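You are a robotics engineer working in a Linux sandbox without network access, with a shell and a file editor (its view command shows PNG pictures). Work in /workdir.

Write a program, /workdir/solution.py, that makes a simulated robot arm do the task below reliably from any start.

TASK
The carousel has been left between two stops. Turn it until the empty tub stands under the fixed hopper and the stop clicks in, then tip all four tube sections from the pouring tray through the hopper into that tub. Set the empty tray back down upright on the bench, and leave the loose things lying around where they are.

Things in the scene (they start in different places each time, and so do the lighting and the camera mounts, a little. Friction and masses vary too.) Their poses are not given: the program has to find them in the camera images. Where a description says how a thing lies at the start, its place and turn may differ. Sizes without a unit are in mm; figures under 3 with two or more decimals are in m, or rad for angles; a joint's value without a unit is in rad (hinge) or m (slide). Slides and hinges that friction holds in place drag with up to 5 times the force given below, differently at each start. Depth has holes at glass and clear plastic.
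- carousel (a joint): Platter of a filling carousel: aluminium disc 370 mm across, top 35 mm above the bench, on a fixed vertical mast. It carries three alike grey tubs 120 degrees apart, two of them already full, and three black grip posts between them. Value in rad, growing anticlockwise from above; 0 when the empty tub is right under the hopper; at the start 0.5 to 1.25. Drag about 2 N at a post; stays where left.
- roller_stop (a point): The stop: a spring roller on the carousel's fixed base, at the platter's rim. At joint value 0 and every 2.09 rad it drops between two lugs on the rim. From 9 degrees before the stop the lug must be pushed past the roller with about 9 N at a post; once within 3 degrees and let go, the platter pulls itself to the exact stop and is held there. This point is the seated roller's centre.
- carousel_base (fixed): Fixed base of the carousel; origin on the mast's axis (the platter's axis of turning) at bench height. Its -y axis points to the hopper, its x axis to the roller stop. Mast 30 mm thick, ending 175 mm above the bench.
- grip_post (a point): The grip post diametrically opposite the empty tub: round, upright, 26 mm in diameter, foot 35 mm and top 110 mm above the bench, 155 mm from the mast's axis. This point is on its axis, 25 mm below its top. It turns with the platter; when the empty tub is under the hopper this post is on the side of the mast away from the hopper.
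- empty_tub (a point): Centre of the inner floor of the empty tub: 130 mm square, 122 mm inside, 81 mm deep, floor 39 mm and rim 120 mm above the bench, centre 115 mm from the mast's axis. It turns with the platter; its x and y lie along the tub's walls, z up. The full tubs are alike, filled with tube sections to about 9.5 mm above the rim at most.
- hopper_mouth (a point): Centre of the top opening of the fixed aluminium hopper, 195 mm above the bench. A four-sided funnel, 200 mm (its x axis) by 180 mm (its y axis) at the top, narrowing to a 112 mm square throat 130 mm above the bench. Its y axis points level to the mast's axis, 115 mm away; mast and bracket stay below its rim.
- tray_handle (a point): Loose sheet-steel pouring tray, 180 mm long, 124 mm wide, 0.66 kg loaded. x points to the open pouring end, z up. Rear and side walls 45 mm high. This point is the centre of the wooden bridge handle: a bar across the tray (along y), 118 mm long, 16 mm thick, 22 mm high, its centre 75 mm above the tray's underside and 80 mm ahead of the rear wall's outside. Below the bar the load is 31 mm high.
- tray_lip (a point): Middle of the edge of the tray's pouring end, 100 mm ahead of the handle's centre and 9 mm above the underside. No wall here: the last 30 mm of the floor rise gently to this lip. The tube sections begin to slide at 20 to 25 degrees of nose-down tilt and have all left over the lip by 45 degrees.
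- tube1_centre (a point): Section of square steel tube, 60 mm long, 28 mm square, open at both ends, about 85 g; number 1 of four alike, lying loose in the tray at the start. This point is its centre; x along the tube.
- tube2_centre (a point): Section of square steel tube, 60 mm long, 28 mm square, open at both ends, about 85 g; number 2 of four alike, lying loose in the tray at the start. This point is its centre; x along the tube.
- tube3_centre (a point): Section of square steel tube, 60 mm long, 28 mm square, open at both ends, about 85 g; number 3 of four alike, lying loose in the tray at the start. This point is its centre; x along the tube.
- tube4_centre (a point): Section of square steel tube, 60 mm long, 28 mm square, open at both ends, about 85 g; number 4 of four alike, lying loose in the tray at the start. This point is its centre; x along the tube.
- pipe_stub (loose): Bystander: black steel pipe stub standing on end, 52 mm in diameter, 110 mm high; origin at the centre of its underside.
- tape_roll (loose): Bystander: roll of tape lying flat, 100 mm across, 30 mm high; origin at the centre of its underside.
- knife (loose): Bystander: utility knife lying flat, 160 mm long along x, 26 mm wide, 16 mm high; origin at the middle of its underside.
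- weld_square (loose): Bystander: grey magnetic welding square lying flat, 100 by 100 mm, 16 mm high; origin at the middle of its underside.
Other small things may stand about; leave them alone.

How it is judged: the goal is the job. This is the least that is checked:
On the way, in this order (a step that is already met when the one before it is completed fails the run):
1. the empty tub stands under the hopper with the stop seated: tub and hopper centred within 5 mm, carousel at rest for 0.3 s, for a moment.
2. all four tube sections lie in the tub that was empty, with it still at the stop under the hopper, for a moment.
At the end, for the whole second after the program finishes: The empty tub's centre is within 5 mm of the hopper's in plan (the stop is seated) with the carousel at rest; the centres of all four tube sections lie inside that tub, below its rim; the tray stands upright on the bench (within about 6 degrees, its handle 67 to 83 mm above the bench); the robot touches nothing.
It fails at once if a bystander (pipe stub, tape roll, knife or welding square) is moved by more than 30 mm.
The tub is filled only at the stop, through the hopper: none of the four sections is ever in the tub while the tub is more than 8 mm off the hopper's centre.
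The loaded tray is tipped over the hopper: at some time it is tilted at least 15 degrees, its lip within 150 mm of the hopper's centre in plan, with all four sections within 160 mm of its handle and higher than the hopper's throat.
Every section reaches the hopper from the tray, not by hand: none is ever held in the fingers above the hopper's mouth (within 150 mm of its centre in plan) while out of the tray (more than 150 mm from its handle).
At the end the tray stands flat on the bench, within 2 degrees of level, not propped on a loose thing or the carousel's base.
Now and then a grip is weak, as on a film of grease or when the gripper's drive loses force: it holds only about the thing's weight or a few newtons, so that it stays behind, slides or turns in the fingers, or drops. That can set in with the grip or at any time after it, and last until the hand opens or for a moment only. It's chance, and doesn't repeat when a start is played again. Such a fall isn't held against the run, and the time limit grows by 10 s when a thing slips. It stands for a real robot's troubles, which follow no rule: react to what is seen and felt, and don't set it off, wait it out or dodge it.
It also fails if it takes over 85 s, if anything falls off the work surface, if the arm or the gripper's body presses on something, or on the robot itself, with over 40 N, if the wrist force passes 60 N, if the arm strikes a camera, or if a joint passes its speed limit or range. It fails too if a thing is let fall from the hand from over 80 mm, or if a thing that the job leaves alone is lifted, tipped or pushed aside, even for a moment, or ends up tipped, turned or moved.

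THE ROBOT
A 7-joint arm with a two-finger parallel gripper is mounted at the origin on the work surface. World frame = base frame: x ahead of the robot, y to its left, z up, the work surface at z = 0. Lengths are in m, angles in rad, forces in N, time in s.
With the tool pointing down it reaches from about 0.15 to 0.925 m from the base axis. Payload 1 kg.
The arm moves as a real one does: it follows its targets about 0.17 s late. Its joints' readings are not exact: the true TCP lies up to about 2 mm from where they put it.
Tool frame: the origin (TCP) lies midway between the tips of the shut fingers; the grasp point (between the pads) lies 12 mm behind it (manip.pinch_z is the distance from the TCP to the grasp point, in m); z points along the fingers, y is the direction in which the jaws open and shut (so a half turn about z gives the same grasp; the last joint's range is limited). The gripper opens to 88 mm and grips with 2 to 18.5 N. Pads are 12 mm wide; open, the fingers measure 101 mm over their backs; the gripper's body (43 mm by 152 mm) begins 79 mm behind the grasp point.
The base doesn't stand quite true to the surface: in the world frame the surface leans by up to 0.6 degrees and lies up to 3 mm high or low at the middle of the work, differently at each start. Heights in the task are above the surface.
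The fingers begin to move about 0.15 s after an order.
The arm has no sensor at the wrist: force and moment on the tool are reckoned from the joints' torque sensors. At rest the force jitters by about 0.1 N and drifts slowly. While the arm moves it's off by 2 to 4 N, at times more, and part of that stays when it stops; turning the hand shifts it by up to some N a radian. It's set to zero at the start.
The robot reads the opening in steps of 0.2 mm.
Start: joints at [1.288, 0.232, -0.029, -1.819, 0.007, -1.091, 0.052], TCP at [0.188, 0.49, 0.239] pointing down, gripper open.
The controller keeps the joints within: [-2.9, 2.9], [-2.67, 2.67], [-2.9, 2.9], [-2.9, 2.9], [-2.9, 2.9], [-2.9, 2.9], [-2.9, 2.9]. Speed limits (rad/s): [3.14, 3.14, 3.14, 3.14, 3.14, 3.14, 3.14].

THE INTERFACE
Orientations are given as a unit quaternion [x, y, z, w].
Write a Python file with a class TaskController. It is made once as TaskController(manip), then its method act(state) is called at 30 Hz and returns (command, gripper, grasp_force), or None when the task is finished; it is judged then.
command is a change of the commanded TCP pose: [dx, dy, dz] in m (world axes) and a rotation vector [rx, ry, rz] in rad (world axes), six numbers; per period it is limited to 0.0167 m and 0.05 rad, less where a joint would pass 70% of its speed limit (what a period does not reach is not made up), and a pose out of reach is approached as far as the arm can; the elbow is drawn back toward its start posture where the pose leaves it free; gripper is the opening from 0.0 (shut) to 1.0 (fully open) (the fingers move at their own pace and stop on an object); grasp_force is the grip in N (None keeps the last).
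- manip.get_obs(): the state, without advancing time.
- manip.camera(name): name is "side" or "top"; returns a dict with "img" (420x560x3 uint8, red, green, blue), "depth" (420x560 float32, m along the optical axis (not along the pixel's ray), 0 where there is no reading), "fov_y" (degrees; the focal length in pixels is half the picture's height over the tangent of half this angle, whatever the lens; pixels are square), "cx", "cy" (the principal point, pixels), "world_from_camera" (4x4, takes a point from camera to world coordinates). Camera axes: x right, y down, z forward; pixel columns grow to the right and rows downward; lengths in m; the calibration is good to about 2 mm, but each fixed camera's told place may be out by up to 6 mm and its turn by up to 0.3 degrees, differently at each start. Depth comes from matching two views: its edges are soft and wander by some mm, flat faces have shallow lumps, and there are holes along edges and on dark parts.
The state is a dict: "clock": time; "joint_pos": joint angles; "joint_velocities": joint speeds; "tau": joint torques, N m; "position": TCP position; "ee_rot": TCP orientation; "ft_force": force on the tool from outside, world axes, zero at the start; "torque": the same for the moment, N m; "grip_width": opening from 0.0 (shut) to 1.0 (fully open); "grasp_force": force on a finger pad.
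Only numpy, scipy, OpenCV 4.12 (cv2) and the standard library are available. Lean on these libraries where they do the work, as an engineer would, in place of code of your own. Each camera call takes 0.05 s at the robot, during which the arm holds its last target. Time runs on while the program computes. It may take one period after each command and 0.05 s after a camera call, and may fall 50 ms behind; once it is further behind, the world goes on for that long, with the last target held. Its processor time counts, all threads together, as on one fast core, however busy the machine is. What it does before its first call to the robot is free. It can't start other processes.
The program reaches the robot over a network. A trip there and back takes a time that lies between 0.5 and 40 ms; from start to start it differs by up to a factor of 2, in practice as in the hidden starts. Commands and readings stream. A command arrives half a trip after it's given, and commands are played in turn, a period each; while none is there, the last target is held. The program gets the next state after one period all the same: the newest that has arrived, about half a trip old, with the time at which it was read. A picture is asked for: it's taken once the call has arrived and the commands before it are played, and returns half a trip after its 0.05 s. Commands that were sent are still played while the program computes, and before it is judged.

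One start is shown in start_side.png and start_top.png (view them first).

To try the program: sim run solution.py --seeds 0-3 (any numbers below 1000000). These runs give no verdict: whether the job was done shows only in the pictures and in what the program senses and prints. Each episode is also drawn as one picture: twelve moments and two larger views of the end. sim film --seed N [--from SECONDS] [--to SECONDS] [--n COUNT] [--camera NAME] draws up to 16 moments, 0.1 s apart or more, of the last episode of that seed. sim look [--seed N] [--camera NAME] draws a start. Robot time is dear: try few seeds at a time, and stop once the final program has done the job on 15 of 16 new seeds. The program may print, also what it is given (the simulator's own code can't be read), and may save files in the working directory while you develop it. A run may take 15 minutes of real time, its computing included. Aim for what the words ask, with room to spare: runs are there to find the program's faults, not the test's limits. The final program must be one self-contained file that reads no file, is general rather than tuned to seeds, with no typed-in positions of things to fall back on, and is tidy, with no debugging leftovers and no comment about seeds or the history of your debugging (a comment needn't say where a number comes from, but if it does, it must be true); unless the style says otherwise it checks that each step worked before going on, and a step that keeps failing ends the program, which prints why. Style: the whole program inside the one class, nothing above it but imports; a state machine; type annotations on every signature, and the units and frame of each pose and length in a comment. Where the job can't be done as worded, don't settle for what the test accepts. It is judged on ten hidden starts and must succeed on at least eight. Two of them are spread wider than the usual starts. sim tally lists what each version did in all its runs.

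View /workdir/start_side.png

View /workdir/start_top.png

```bash
cd /workdir; ls -la; sim --help; sim run --help; sim look --help; sim film --help; nproc; python3 -V; python3 -c "import matplotlib"
```

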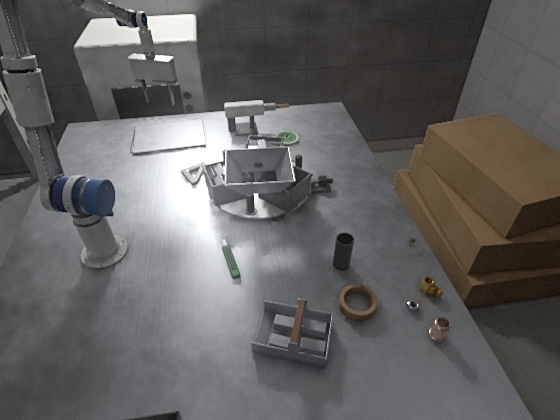

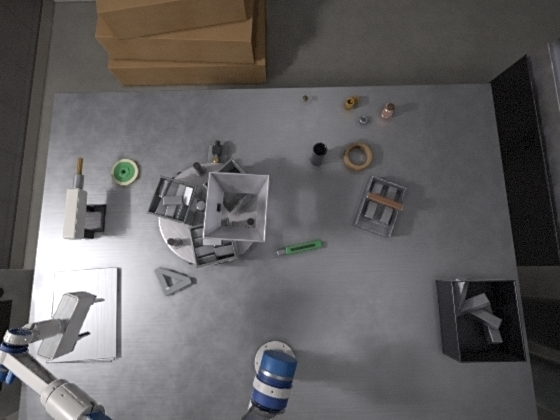

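```text
total 608
drwxr-xr-x  3 agent agent   4096 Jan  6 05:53 .
drwxr-xr-x 23 root  root    4096 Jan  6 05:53 ..
drwxr-xr-x  2 agent agent   4096 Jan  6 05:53 pics
-rw-r--r--  1 agent agent 300862 Jan  1  1970 start_side.png
-rw-r--r--  1 agent agent 306283 Jan  1  1970 start_top.png
usage: sim [-h] {run,look,film,tally} ...

positional arguments:
  {run,look,film,tally}

options:
  -h, --help            show this help message and exit
usage: sim run [-h] [--seeds SEEDS] [--film] program

positional arguments:
  program

options:
  -h, --help     show this help message and exit
  --seeds SEEDS
  --film
usage: sim look [-h] [--seed SEED] [--camera CAMERA]

options:
  -h, --help       show this help message and exit
  --seed SEED
  --camera CAMERA
usage: sim film [-h] [--seed SEED] [--from START] [--to STOP] [--n N]
                [--camera CAMERA]

options:
  -h, --help       show this help message and exit
  --seed SEED
  --from START
  --to STOP
  --n N
  --camera CAMERA
4
Python 3.13.15
Traceback (most recent call last):
  File "<string>", line 1, in <module>
    import matplotlib
ModuleNotFoundError: No module named 'matplotlib'
```

```bash
cd /workdir; mkdir -p data; cat > cap.py <<'E'
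import numpy as np, pickle, time, os
class TaskController:
    def __init__(self, manip):
        self.m=manip
    def act(self, s):
        d={'s':s}
        for n in ('top','side'):
            d[n]=[self.m.camera(n) for _ in range(3)]
        k=int(abs(d['top'][0]['world_from_camera'][0,3])*1e9)%1000000
        pickle.dump(d,open(f'/workdir/data/c{k}.pkl','wb'))
        print('KEY',k, self.m.pinch_z, [a for a in dir(self.m) if a[0]!='_'])
        print(s)
        for n in ('top','side'):
            print({k:v for k,v in d[n][0].items() if k not in('img','depth')})
        return None
E
time sim run cap.py --seeds 0-1; ls data pics
```

```text
seed 0: ran (1.63 s)
  peaks (forces smoothed over 0.04 s; joint_speed as a share of its limit): {'wrist_N': 0.01, 'joint_speed': 0.0}
  printed:
    KEY 941110 0.0115 ['MotionError', 'camera', 'get_obs', 'pinch_z']
    {'clock': 0.0, 'joint_pos': array([ 1.2884989 ,  0.23150592, -0.02862527, -1.82031396,  0.00759254,
           -1.09073177,  0.05210303]), 'joint_velocities': array([-1.90622638e-03, -1.00618032e-03, -1.68779081e-03,  1.66691056e-04,
            1.10352212e-03,  2.09989866e-03,  6.15467820e-05]), 'tau': array([-2.17158019e-02, -1.33182952e+01, -3.80472226e-01,  5.81598601e+00,
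           -2.23204870e-01,  2.20057951e-02,  1.10978559e-02]), 'position': array([0.18757013, 0.48989206, 0.23812404]), 'ee_rot': array([ 8.23915227e-01,  5.66712898e-01, -3.89635528e-04,  1.95515141e-04]), 'ft_force': array([0., 0., 0.]), 'torque': array([-0.00247151, -0.00159866, -0.00371754]), 'grasp_force': 0.0, 'grip_width': 0.9991375397185656}
    {'fov_y': 62.25082854849434, 'cx': 280.4327017090729, 'cy': 202.65649867604338, 'world_from_camera': array([[ 0.02230466, -0.97758766,  0.20934392,  0.28794111],
           [-0.99974931, -0.02140103,  0.00658096, -0.03732796],
           [-0.00195329, -0.20943823, -0.97781993,  1.26610578],
           [ 0.        ,  0.        ,  0.        ,  1.        ]])}
    {'fov_y': 56.64855375710163, 'cx': 280.67669412627333, 'cy': 208.90563137524288, 'world_from_camera': array([[ 0.98425751, -0.12720482,  0.12270328,  0.3899729 ],
           [-0.17627524, -0.65619736,  0.73371116, -0.88044667],
           [-0.01281403, -0.74379026, -0.66829024,  0.90764576],
           [ 0.        ,  0.        ,  0.        ,  1.        ]])}
seed 1: ran (1.63 s)
  peaks (forces smoothed over 0.04 s; joint_speed as a share of its limit): {'wrist_N': 0.01, 'joint_speed': 0.0}
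  printed:
    KEY 397524 0.0115 ['MotionError', 'camera', 'get_obs', 'pinch_z']
    {'clock': 0.0, 'joint_pos': array([ 1.28850782,  0.23151074, -0.02862298, -1.82031864,  0.00759953,
           -1.09103296,  0.05209911]), 'joint_velocities': array([-0.00172382, -0.00019504,  0.0023134 ,  0.00054495,  0.00129036,
            0.00297505,  0.00035184]), 'tau': array([-1.02525441e-01, -1.31592052e+01, -4.01446007e-01,  5.86158514e+00,
           -2.18894081e-01,  3.68584492e-02,  1.09395643e-02]), 'position': array([0.18753565, 0.48981038, 0.23811944]), 'ee_rot': array([ 8.23911811e-01,  5.66717725e-01, -5.14865996e-04,  2.87499106e-04]), 'ft_force': array([0., 0., 0.]), 'torque': array([ 0.0036685 , -0.00839337,  0.00248326]), 'grasp_force': 0.0, 'grip_width': 0.9991375397185656}
    {'fov_y': 62.25082854849434, 'cx': 280.4327017090729, 'cy': 202.65649867604338, 'world_from_camera': array([[-1.16257238e-01, -9.71284242e-01,  2.07584143e-01,
             2.97397524e-01],
           [-9.93219130e-01,  1.13663806e-01, -2.44192533e-02,
            -8.92280848e-03],
           [ 1.23232223e-04, -2.09015457e-01, -9.77912329e-01,
             1.24717438e+00],
           [ 0.00000000e+00,  0.00000000e+00,  0.00000000e+00,
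             1.00000000e+00]])}
    {'fov_y': 56.64855375710163, 'cx': 280.67669412627333, 'cy': 208.90563137524288, 'world_from_camera': array([[ 0.99081273, -0.10002324,  0.09102461,  0.41379666],
           [-0.13448142, -0.65744776,  0.74140218, -0.87745056],
           [-0.01431353, -0.74683184, -0.66485888,  0.9068625 ],
           [ 0.        ,  0.        ,  0.        ,  1.        ]])}
2 run
data:
c397524.pkl
c941110.pkl

pics:

real	0m6.820s
user	0m0.030s
sys	0m0.008s
```

```bash
cd /workdir; mv data/c941110.pkl data/s0.pkl; mv data/c397524.pkl data/s1.pkl; sim run cap.py --seeds 2-23 > cap.log; python3 - <<'E'
import re,os
t=open('cap.log').read()
for s,k in re.findall(r'seed (\d+):.*?KEY (\d+)',t,re.S): os.rename(f'data/c{k}.pkl',f'data/s{s}.pkl')
import pickle,cv2,numpy as np
for cam in('top','side'):
  for b in (0,12):
    ims=[pickle.load(open(f'data/s{i}.pkl','rb'))[cam][0]['img'][:,:,::-1] for i in range(b,b+12)]
    cv2.imwrite(f'm_{cam}{b}.png',np.vstack([np.hstack(ims[r*3:r*3+3]) for r in range(4)]))
E
```

View /workdir/m_top0.png

View /workdir/m_top12.png

View /workdir/m_side0.png

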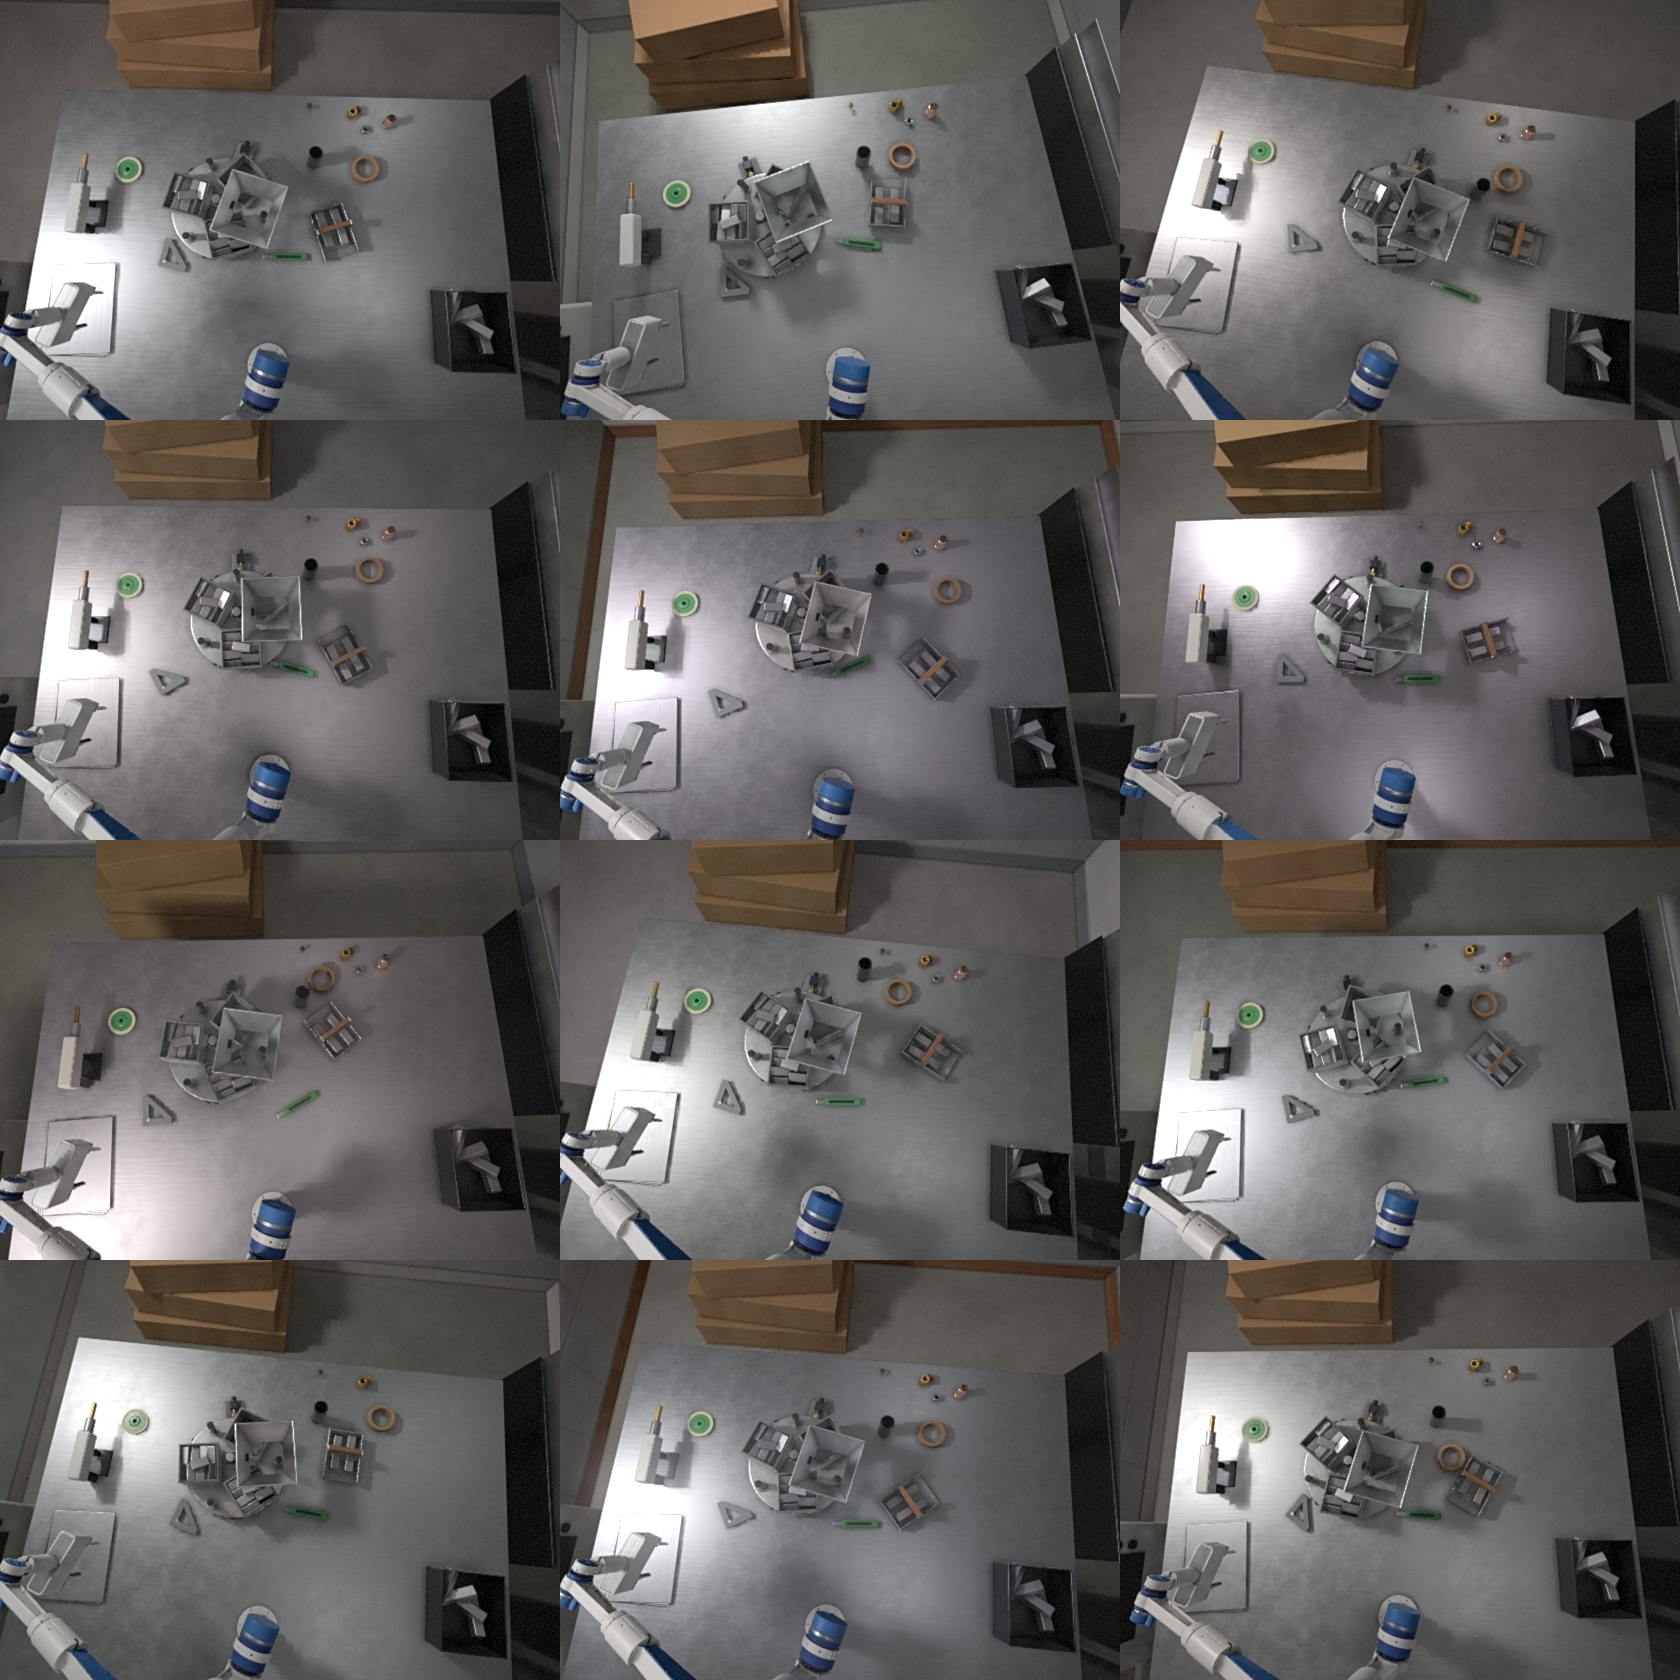

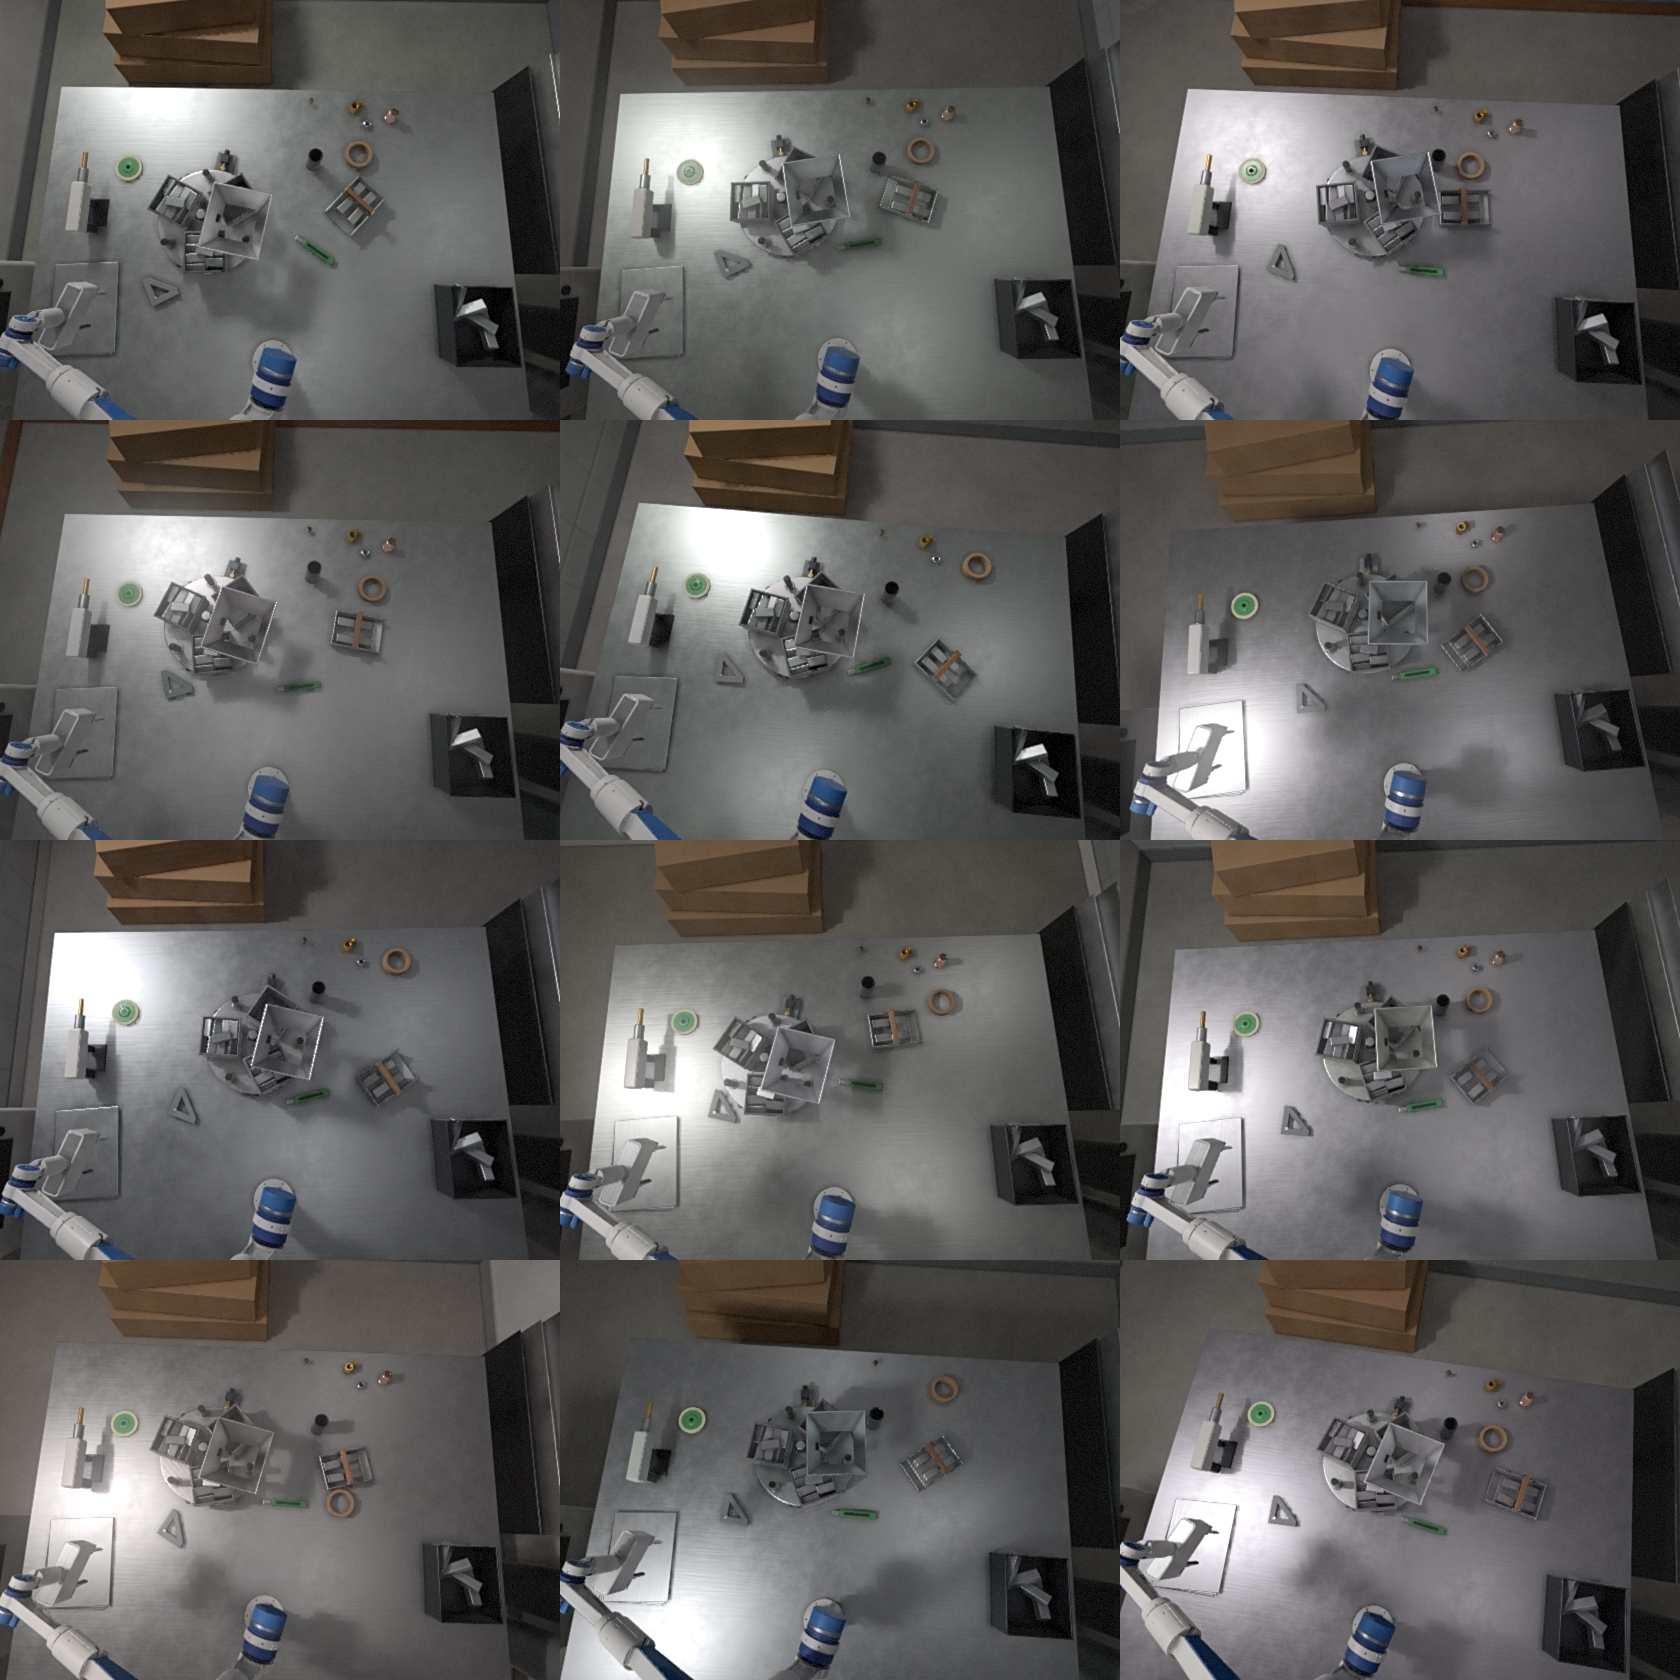

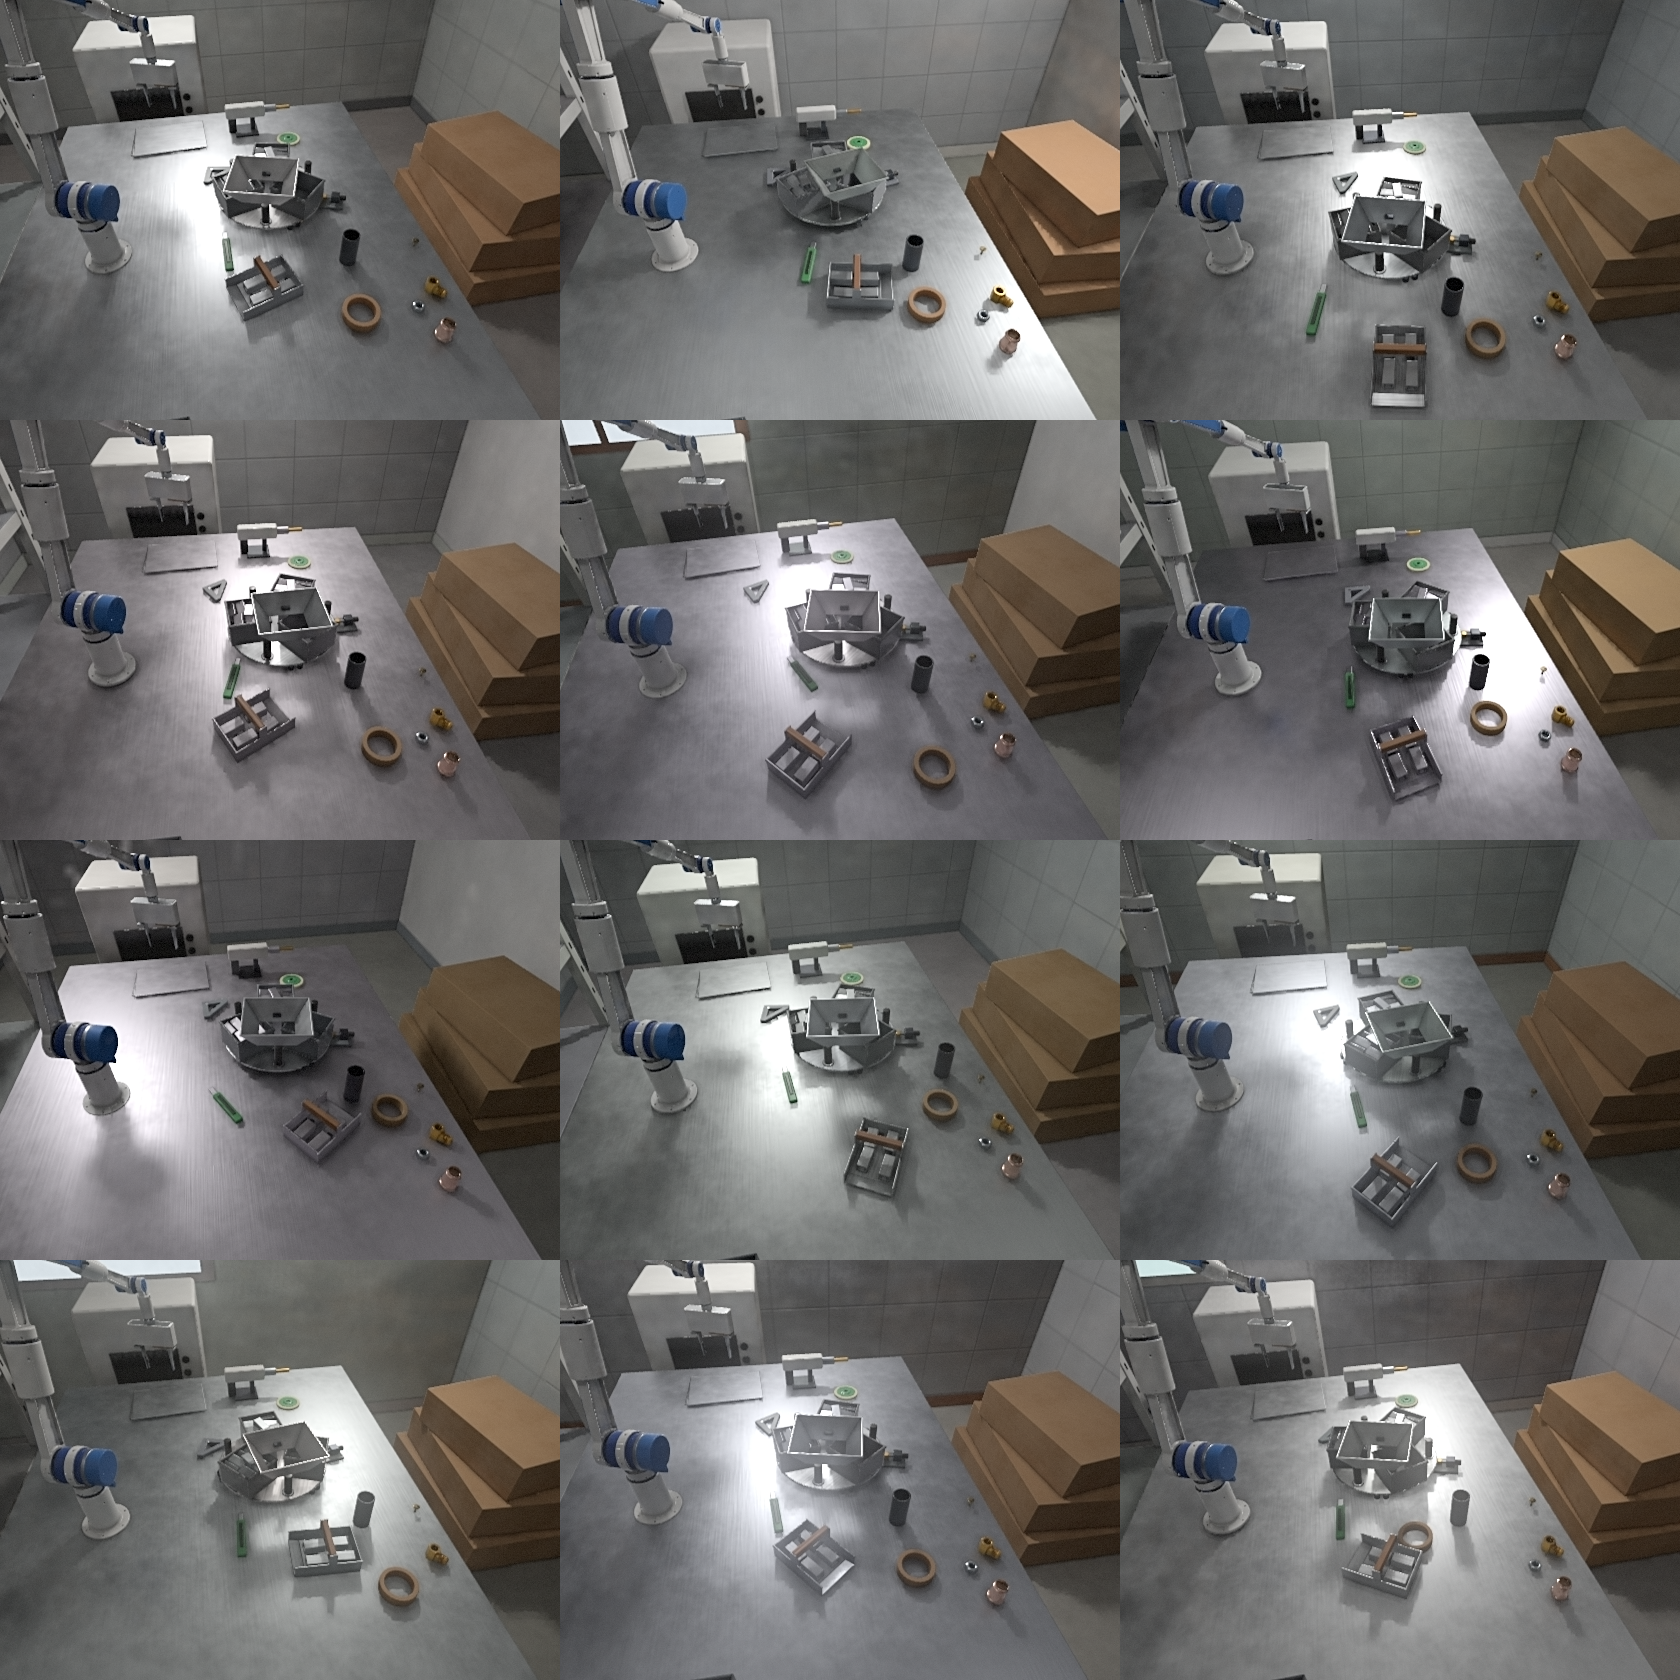

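```bash
cd /workdir; ls data | wc -l; cat > u.py <<'E'
import pickle,cv2,numpy as np
def load(i): return pickle.load(open(f'data/s{i}.pkl','rb'))
def cloud(c,d=None):
    d=c['depth'] if d is None else d
    f=210/np.tan(np.radians(c['fov_y'])/2); v,u=np.indices(d.shape)
    P=np.stack([(u-c['cx'])/f*d,(v-c['cy'])/f*d,d],-1); T=c['world_from_camera']
    return P@T[:3,:3].T+T[:3,3]
def col(z,ok,lo=-.01,hi=.21):
    a=cv2.applyColorMap(np.clip((z-lo)/(hi-lo)*255,0,255).astype(np.uint8),cv2.COLORMAP_TURBO); a[~ok]=0; return a
E
python3 - <<'E'
from u import *
d=load(0); rows=[]
for cam,(x0,x1,y0,y1) in (('top',(150,390,130,290)),('side',(180,420,135,325))):
    c=d[cam][0];P=cloud(c)
    r=[c['img'][:,:,::-1],col(P[...,2],c['depth']>0)]
    rows.append(np.hstack([cv2.resize(a[y0:y1,x0:x1],None,fx=4,fy=4,interpolation=cv2.INTER_NEAREST) for a in r]))
    a,b=d[cam][0]['depth'],d[cam][1]['depth'];ok=(a>0)&(b>0)&(a<1.5)
    print(np.percentile(abs(a-b)[ok],[50,90,99]),((a>0)!=(b>0)).mean(),(a==0).mean())
cv2.imwrite('v.png',np.vstack(rows))
E
```

View /workdir/v.png

```text
24
[0.00248337 0.00640607 0.01234286] 0.036024659863945575 0.034362244897959186
[0.00207365 0.00554097 0.01206577] 0.025816326530612246 0.03348639455782313
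```

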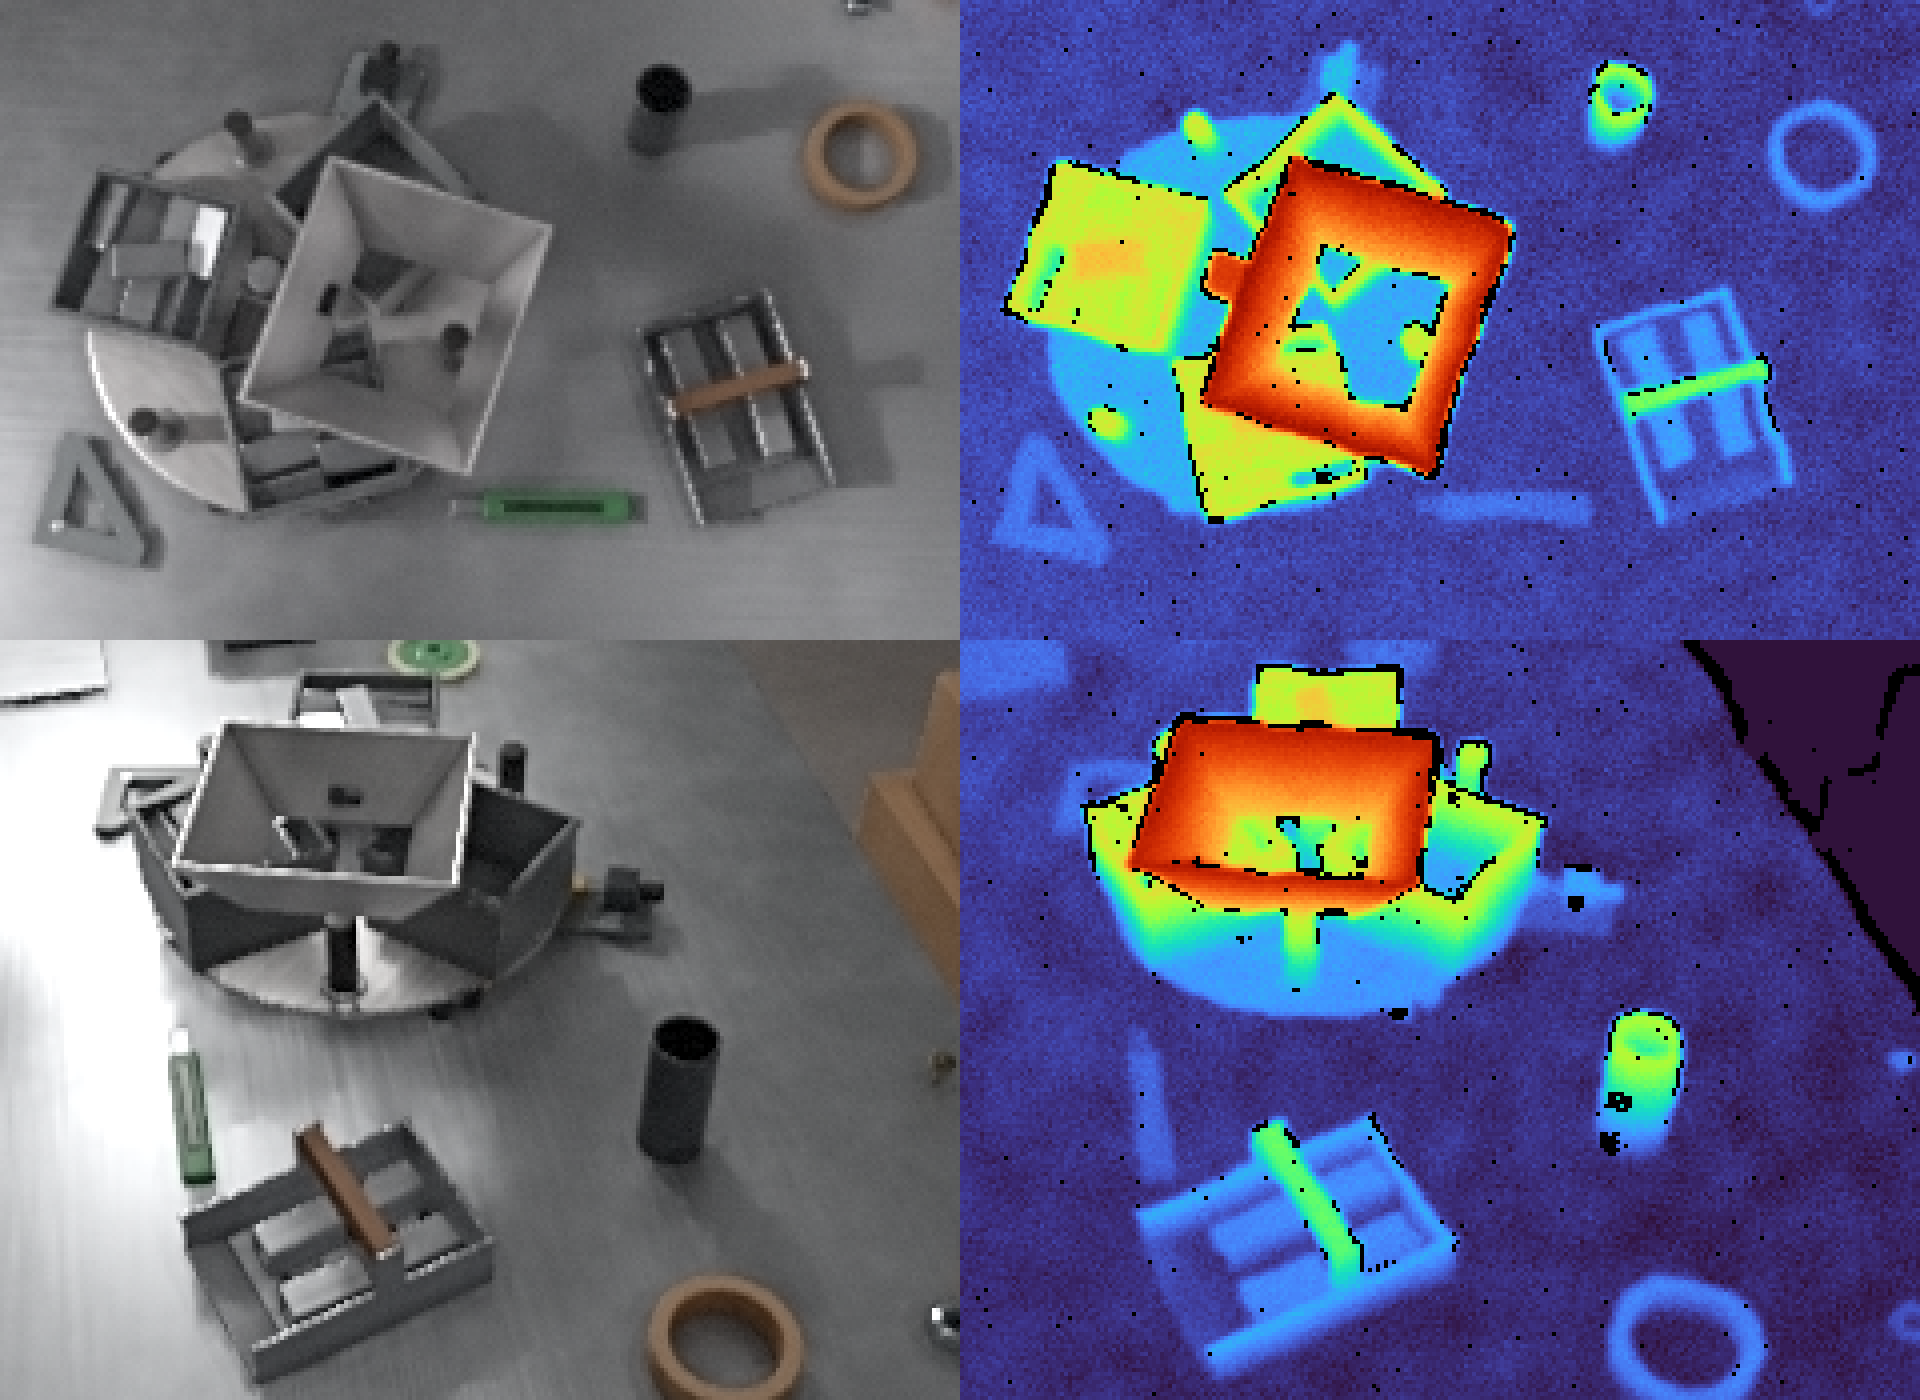

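```bash
cd /workdir; cat >> u.py <<'E'
from scipy.optimize import least_squares
def avg(cs):
    D=np.stack([c['depth'] for c in cs]);n=(D>0).sum(0)
    d=D.sum(0)/np.maximum(n,1); return cloud(cs[0],d), n>=2
def plane(P):
    Q=P[(abs(P[:,2])<.03)&(P[:,0]>.1)&(np.hypot(P[:,0],P[:,1])<.8)][::5]
    A=np.c_[Q[:,:2],np.ones(len(Q))];k=np.ones(len(Q),bool)
    for t in(.012,.006,.004,.004):
        c=np.linalg.lstsq(A[k],Q[k,2],rcond=None)[0];r=Q[:,2]-A@c;k=abs(r)<t
    return c,r[k].std()
def loc(P,p):
    c,s=np.cos(p[2]),np.sin(p[2]);d=P[:,:2]-p[:2];return np.c_[d@[c,s],d@[-s,c],P[:,2]]
E
cat > t1.py <<'E'
from u import *
np.set_printoptions(precision=1,suppress=True,linewidth=200)
for i in range(24):
    d=load(i);o=[]
    for cam in('top','side'):
        P,ok=avg(d[cam]);P=P[ok];c,s=plane(P);P[:,2]-=P[:,:2]@c[:2]+c[2];P[:,:2]+=P[:,2:]*c[:2]
        H=P[(P[:,2]>.14)&(P[:,2]<.188)&(P[:,0]>.25)&(P[:,0]<.8)&(abs(P[:,1]-.1)<.25)]
        r=cv2.minAreaRect(H[:,:2].astype('f'));p=np.r_[r[0],0,0]
        def f(p):
            L=loc(H,p);t=(L[:,2]-p[3]-.13)/.065
            return np.maximum((abs(L[:,0])-.056-.044*t)*.83,(abs(L[:,1])-.056-.034*t)*.89)
        p=least_squares(f,p,loss='soft_l1',f_scale=.003).x;r=least_squares(f,p,loss='cauchy',f_scale=.002);p=r.x
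        B=P[(np.hypot(P[:,0],P[:,1])<.07)&(P[:,2]>.03)&(P[:,2]<.11)]
        b=least_squares(lambda b:np.hypot(*(B[:,:2]-b[:2]).T)-b[2],[0,0,.045],loss='cauchy',f_scale=.002).x if len(B)>50 else np.zeros(3)
        o.append((np.r_[np.degrees(c[:2])*10,(c[2]+.45*c[0])*1e3],np.r_[p[:2]*1e3,np.degrees(p[2]),p[3]*1e3],b*1e3,len(B)))
    print(i,o[0][0],o[1][0],o[0][1],o[1][1]-o[0][1],o[1][2],o[0][3],o[1][3])
d=load(0);rows=[]
for cam,(x0,x1,y0,y1) in (('top',(220,320,320,420)),('side',(50,150,180,280)),('side',(100,200,20,120))):
    c=d[cam][0];P,ok=avg(d[cam])
    r=[c['img'][:,:,::-1],col(P[...,2],ok,-.01,.1 if y0>50 else .5)]
    rows.append(np.vstack([cv2.resize(a[y0:y1,x0:x1],None,fx=5,fy=5,interpolation=cv2.INTER_NEAREST) for a in r]))
cv2.imwrite('v.png',np.hstack(rows))
E
python3 t1.py
```

View /workdir/v.png

```text
0 [-1.7  2.9  4.3] [-2.6  4.7 -0.4] [498.2  68.4 -16.9  -0.7] [-5.4  2.1  0.8 -0.4] [-2.3  0.  40.2] 25 611
1 [-5.2  2.2 -3.3] [-5.7  0.2 -1.4] [543.9 111.2  15.3  -0.5] [ 2.7 -7.3  0.3 -3. ] [-1.4 -1.1 41.4] 28 618
2 [1.  4.6 4. ] [3.6 4.9 0.6] [474.5 -98.4 -14.   -0.5] [4.3 4.4 0.  0.7] [ 6.6  4.7 41.3] 27 618
3 [ 4.5 -0.9  0.9] [ 6.4 -0.4 -8.7] [546.6  -5.6   3.2   0.1] [ 2.8  7.4 -0.3 -1.6] [ 3.4  4.8 42.1] 25 659
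4 [-3.7 -0.4 -3.2] [-4.6  0.3  2.3] [552.6 -25.  -14.7  -1. ] [-0.  -1.6  0.7 -0.8] [-0.5 -2.4 41.1] 19 643
5 [-0.1  4.8 -4.3] [1.5 6.6 5.6] [530.3 -22.4  -9.    0.1] [-3.3 -0.1 -0.  -1.7] [ 0.2 -2.2 41. ] 19 615
6 [-3.  -0.7  5.6] [-2.   1.2  5.3] [531.2  63.7  -9.1  -0.2] [ 2.1  7.1  0.  -0.7] [-0.1  6.  41.6] 25 661
7 [ 4.9  4.1 -0.8] [2.8 5.  3.7] [539.2  41.2  -8.8  -0.3] [-4.7  2.4 -0.4 -1.3] [-2.7  0.7 41.3] 34 639
8 [-2.5 -1.3  3.6] [-2.3 -1.5  1.8] [572.3  18.7   9.6   0. ] [-0.7 -4.1  0.1 -2.3] [-1.  -8.4 41.6] 21 679
9 [-3.6 -2.6 -3.4] [-5.4  0.6 -0.8] [560.8  34.2   9.2  -0.1] [-13.6  -0.    0.8  -2.3] [-6.4  1.6 41.5] 34 644
10 [-5.9  4.7 -2.4] [-4.   3.8  7. ] [517.3  38.9 -12.2  -0.3] [ 0.8  2.7  0.2 -2. ] [-0.3  3.8 40.5] 28 664
11 [ 0.8 -1.7 -2.6] [ 3.1 -0.6  3.4] [477.7  49.3 -16.1  -0.1] [ 6.  -0.6 -0.1 -0.8] [ 1.5 -3.  41.4] 28 635
12 [ 4.8 -1.2  0.5] [ 4.  -2.4  3.3] [450.  124.5 -10.9   0.2] [-5.3 -5.9 -0.4 -2.6] [-4.2 -0.4 42.6] 35 616
13 [-0.6  2.8  3. ] [-6.7  2.2  0.6] [559.7  63.7   7.9  -0.8] [-10.3  -3.7   0.5  -0.2] [-5.9  3.5 43.3] 29 635
14 [ 2.9 -2.6  6.1] [ 4.5 -1.7  1.2] [583.1 -20.   12.4  -1.3] [-1.5 -9.5  0.3 -1.2] [-1.  -5.5 43. ] 16 625
15 [-0.7  5.2 -4.8] [-0.2  4.7 -0. ] [525.7 102.2 -15.4  -0.2] [-1.9 -4.4 -0.3 -0.5] [ 1.9 -1.5 41.5] 36 644
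16 [-1.  -4.6 -0.1] [ 0.9 -2.   3.5] [529.6  21.4  -5.4  -1.3] [ 6.8  0.2  0.6 -0.2] [ 1.8 -5.7 41.7] 27 662
17 [-0.5  5.2 -3.1] [1.3 4.1 4.3] [550.2 -18.4  -4.4   0.1] [ 5.1 -5.4 -0.5 -1.6] [-0.2 -1.5 41.1] 31 647
18 [ 4.6  1.5 -2.8] [4.8 3.  0.8] [517.  -51.1 -14.2   0. ] [-2.   6.6 -0.6 -1.8] [-1.   9.  41.8] 25 668
19 [ 3.6  4.  -5.8] [4.8 3.6 1.3] [472.1 102.6 -14.7   0. ] [-3.5 -5.2 -1.4 -1.4] [ 2.6 -0.9 41.3] 33 617
20 [ 3.  -5.8  6.9] [ 4.7 -3.9 -1.2] [540.5 -49.8   1.3   0.1] [ 1.8  0.8 -0.3 -2.4] [ 3.7 -7.4 39.9] 32 630
21 [-2.6 -0.6  8.5] [-6.1 -1.6  0.4] [534.4 107.2 -14.   -0.4] [-9.1 -6.9 -0.2 -1.6] [-2.9 -2.4 40.4] 21 693
22 [-2.1 -1.1  0.9] [-3.   0.1  6.2] [565.5  -6.1   5.   -0.4] [-0.  -1.7  0.4 -2.6] [-0.7 -3.9 40.3] 23 667
23 [ 2.6 -2.1  0.5] [ 0.6 -2.3  5.5] [530.5 -24.  -13.7   0.2] [-8.4 -1.3  0.2 -1.8] [-3.5 -8.3 39.2] 30 608
```

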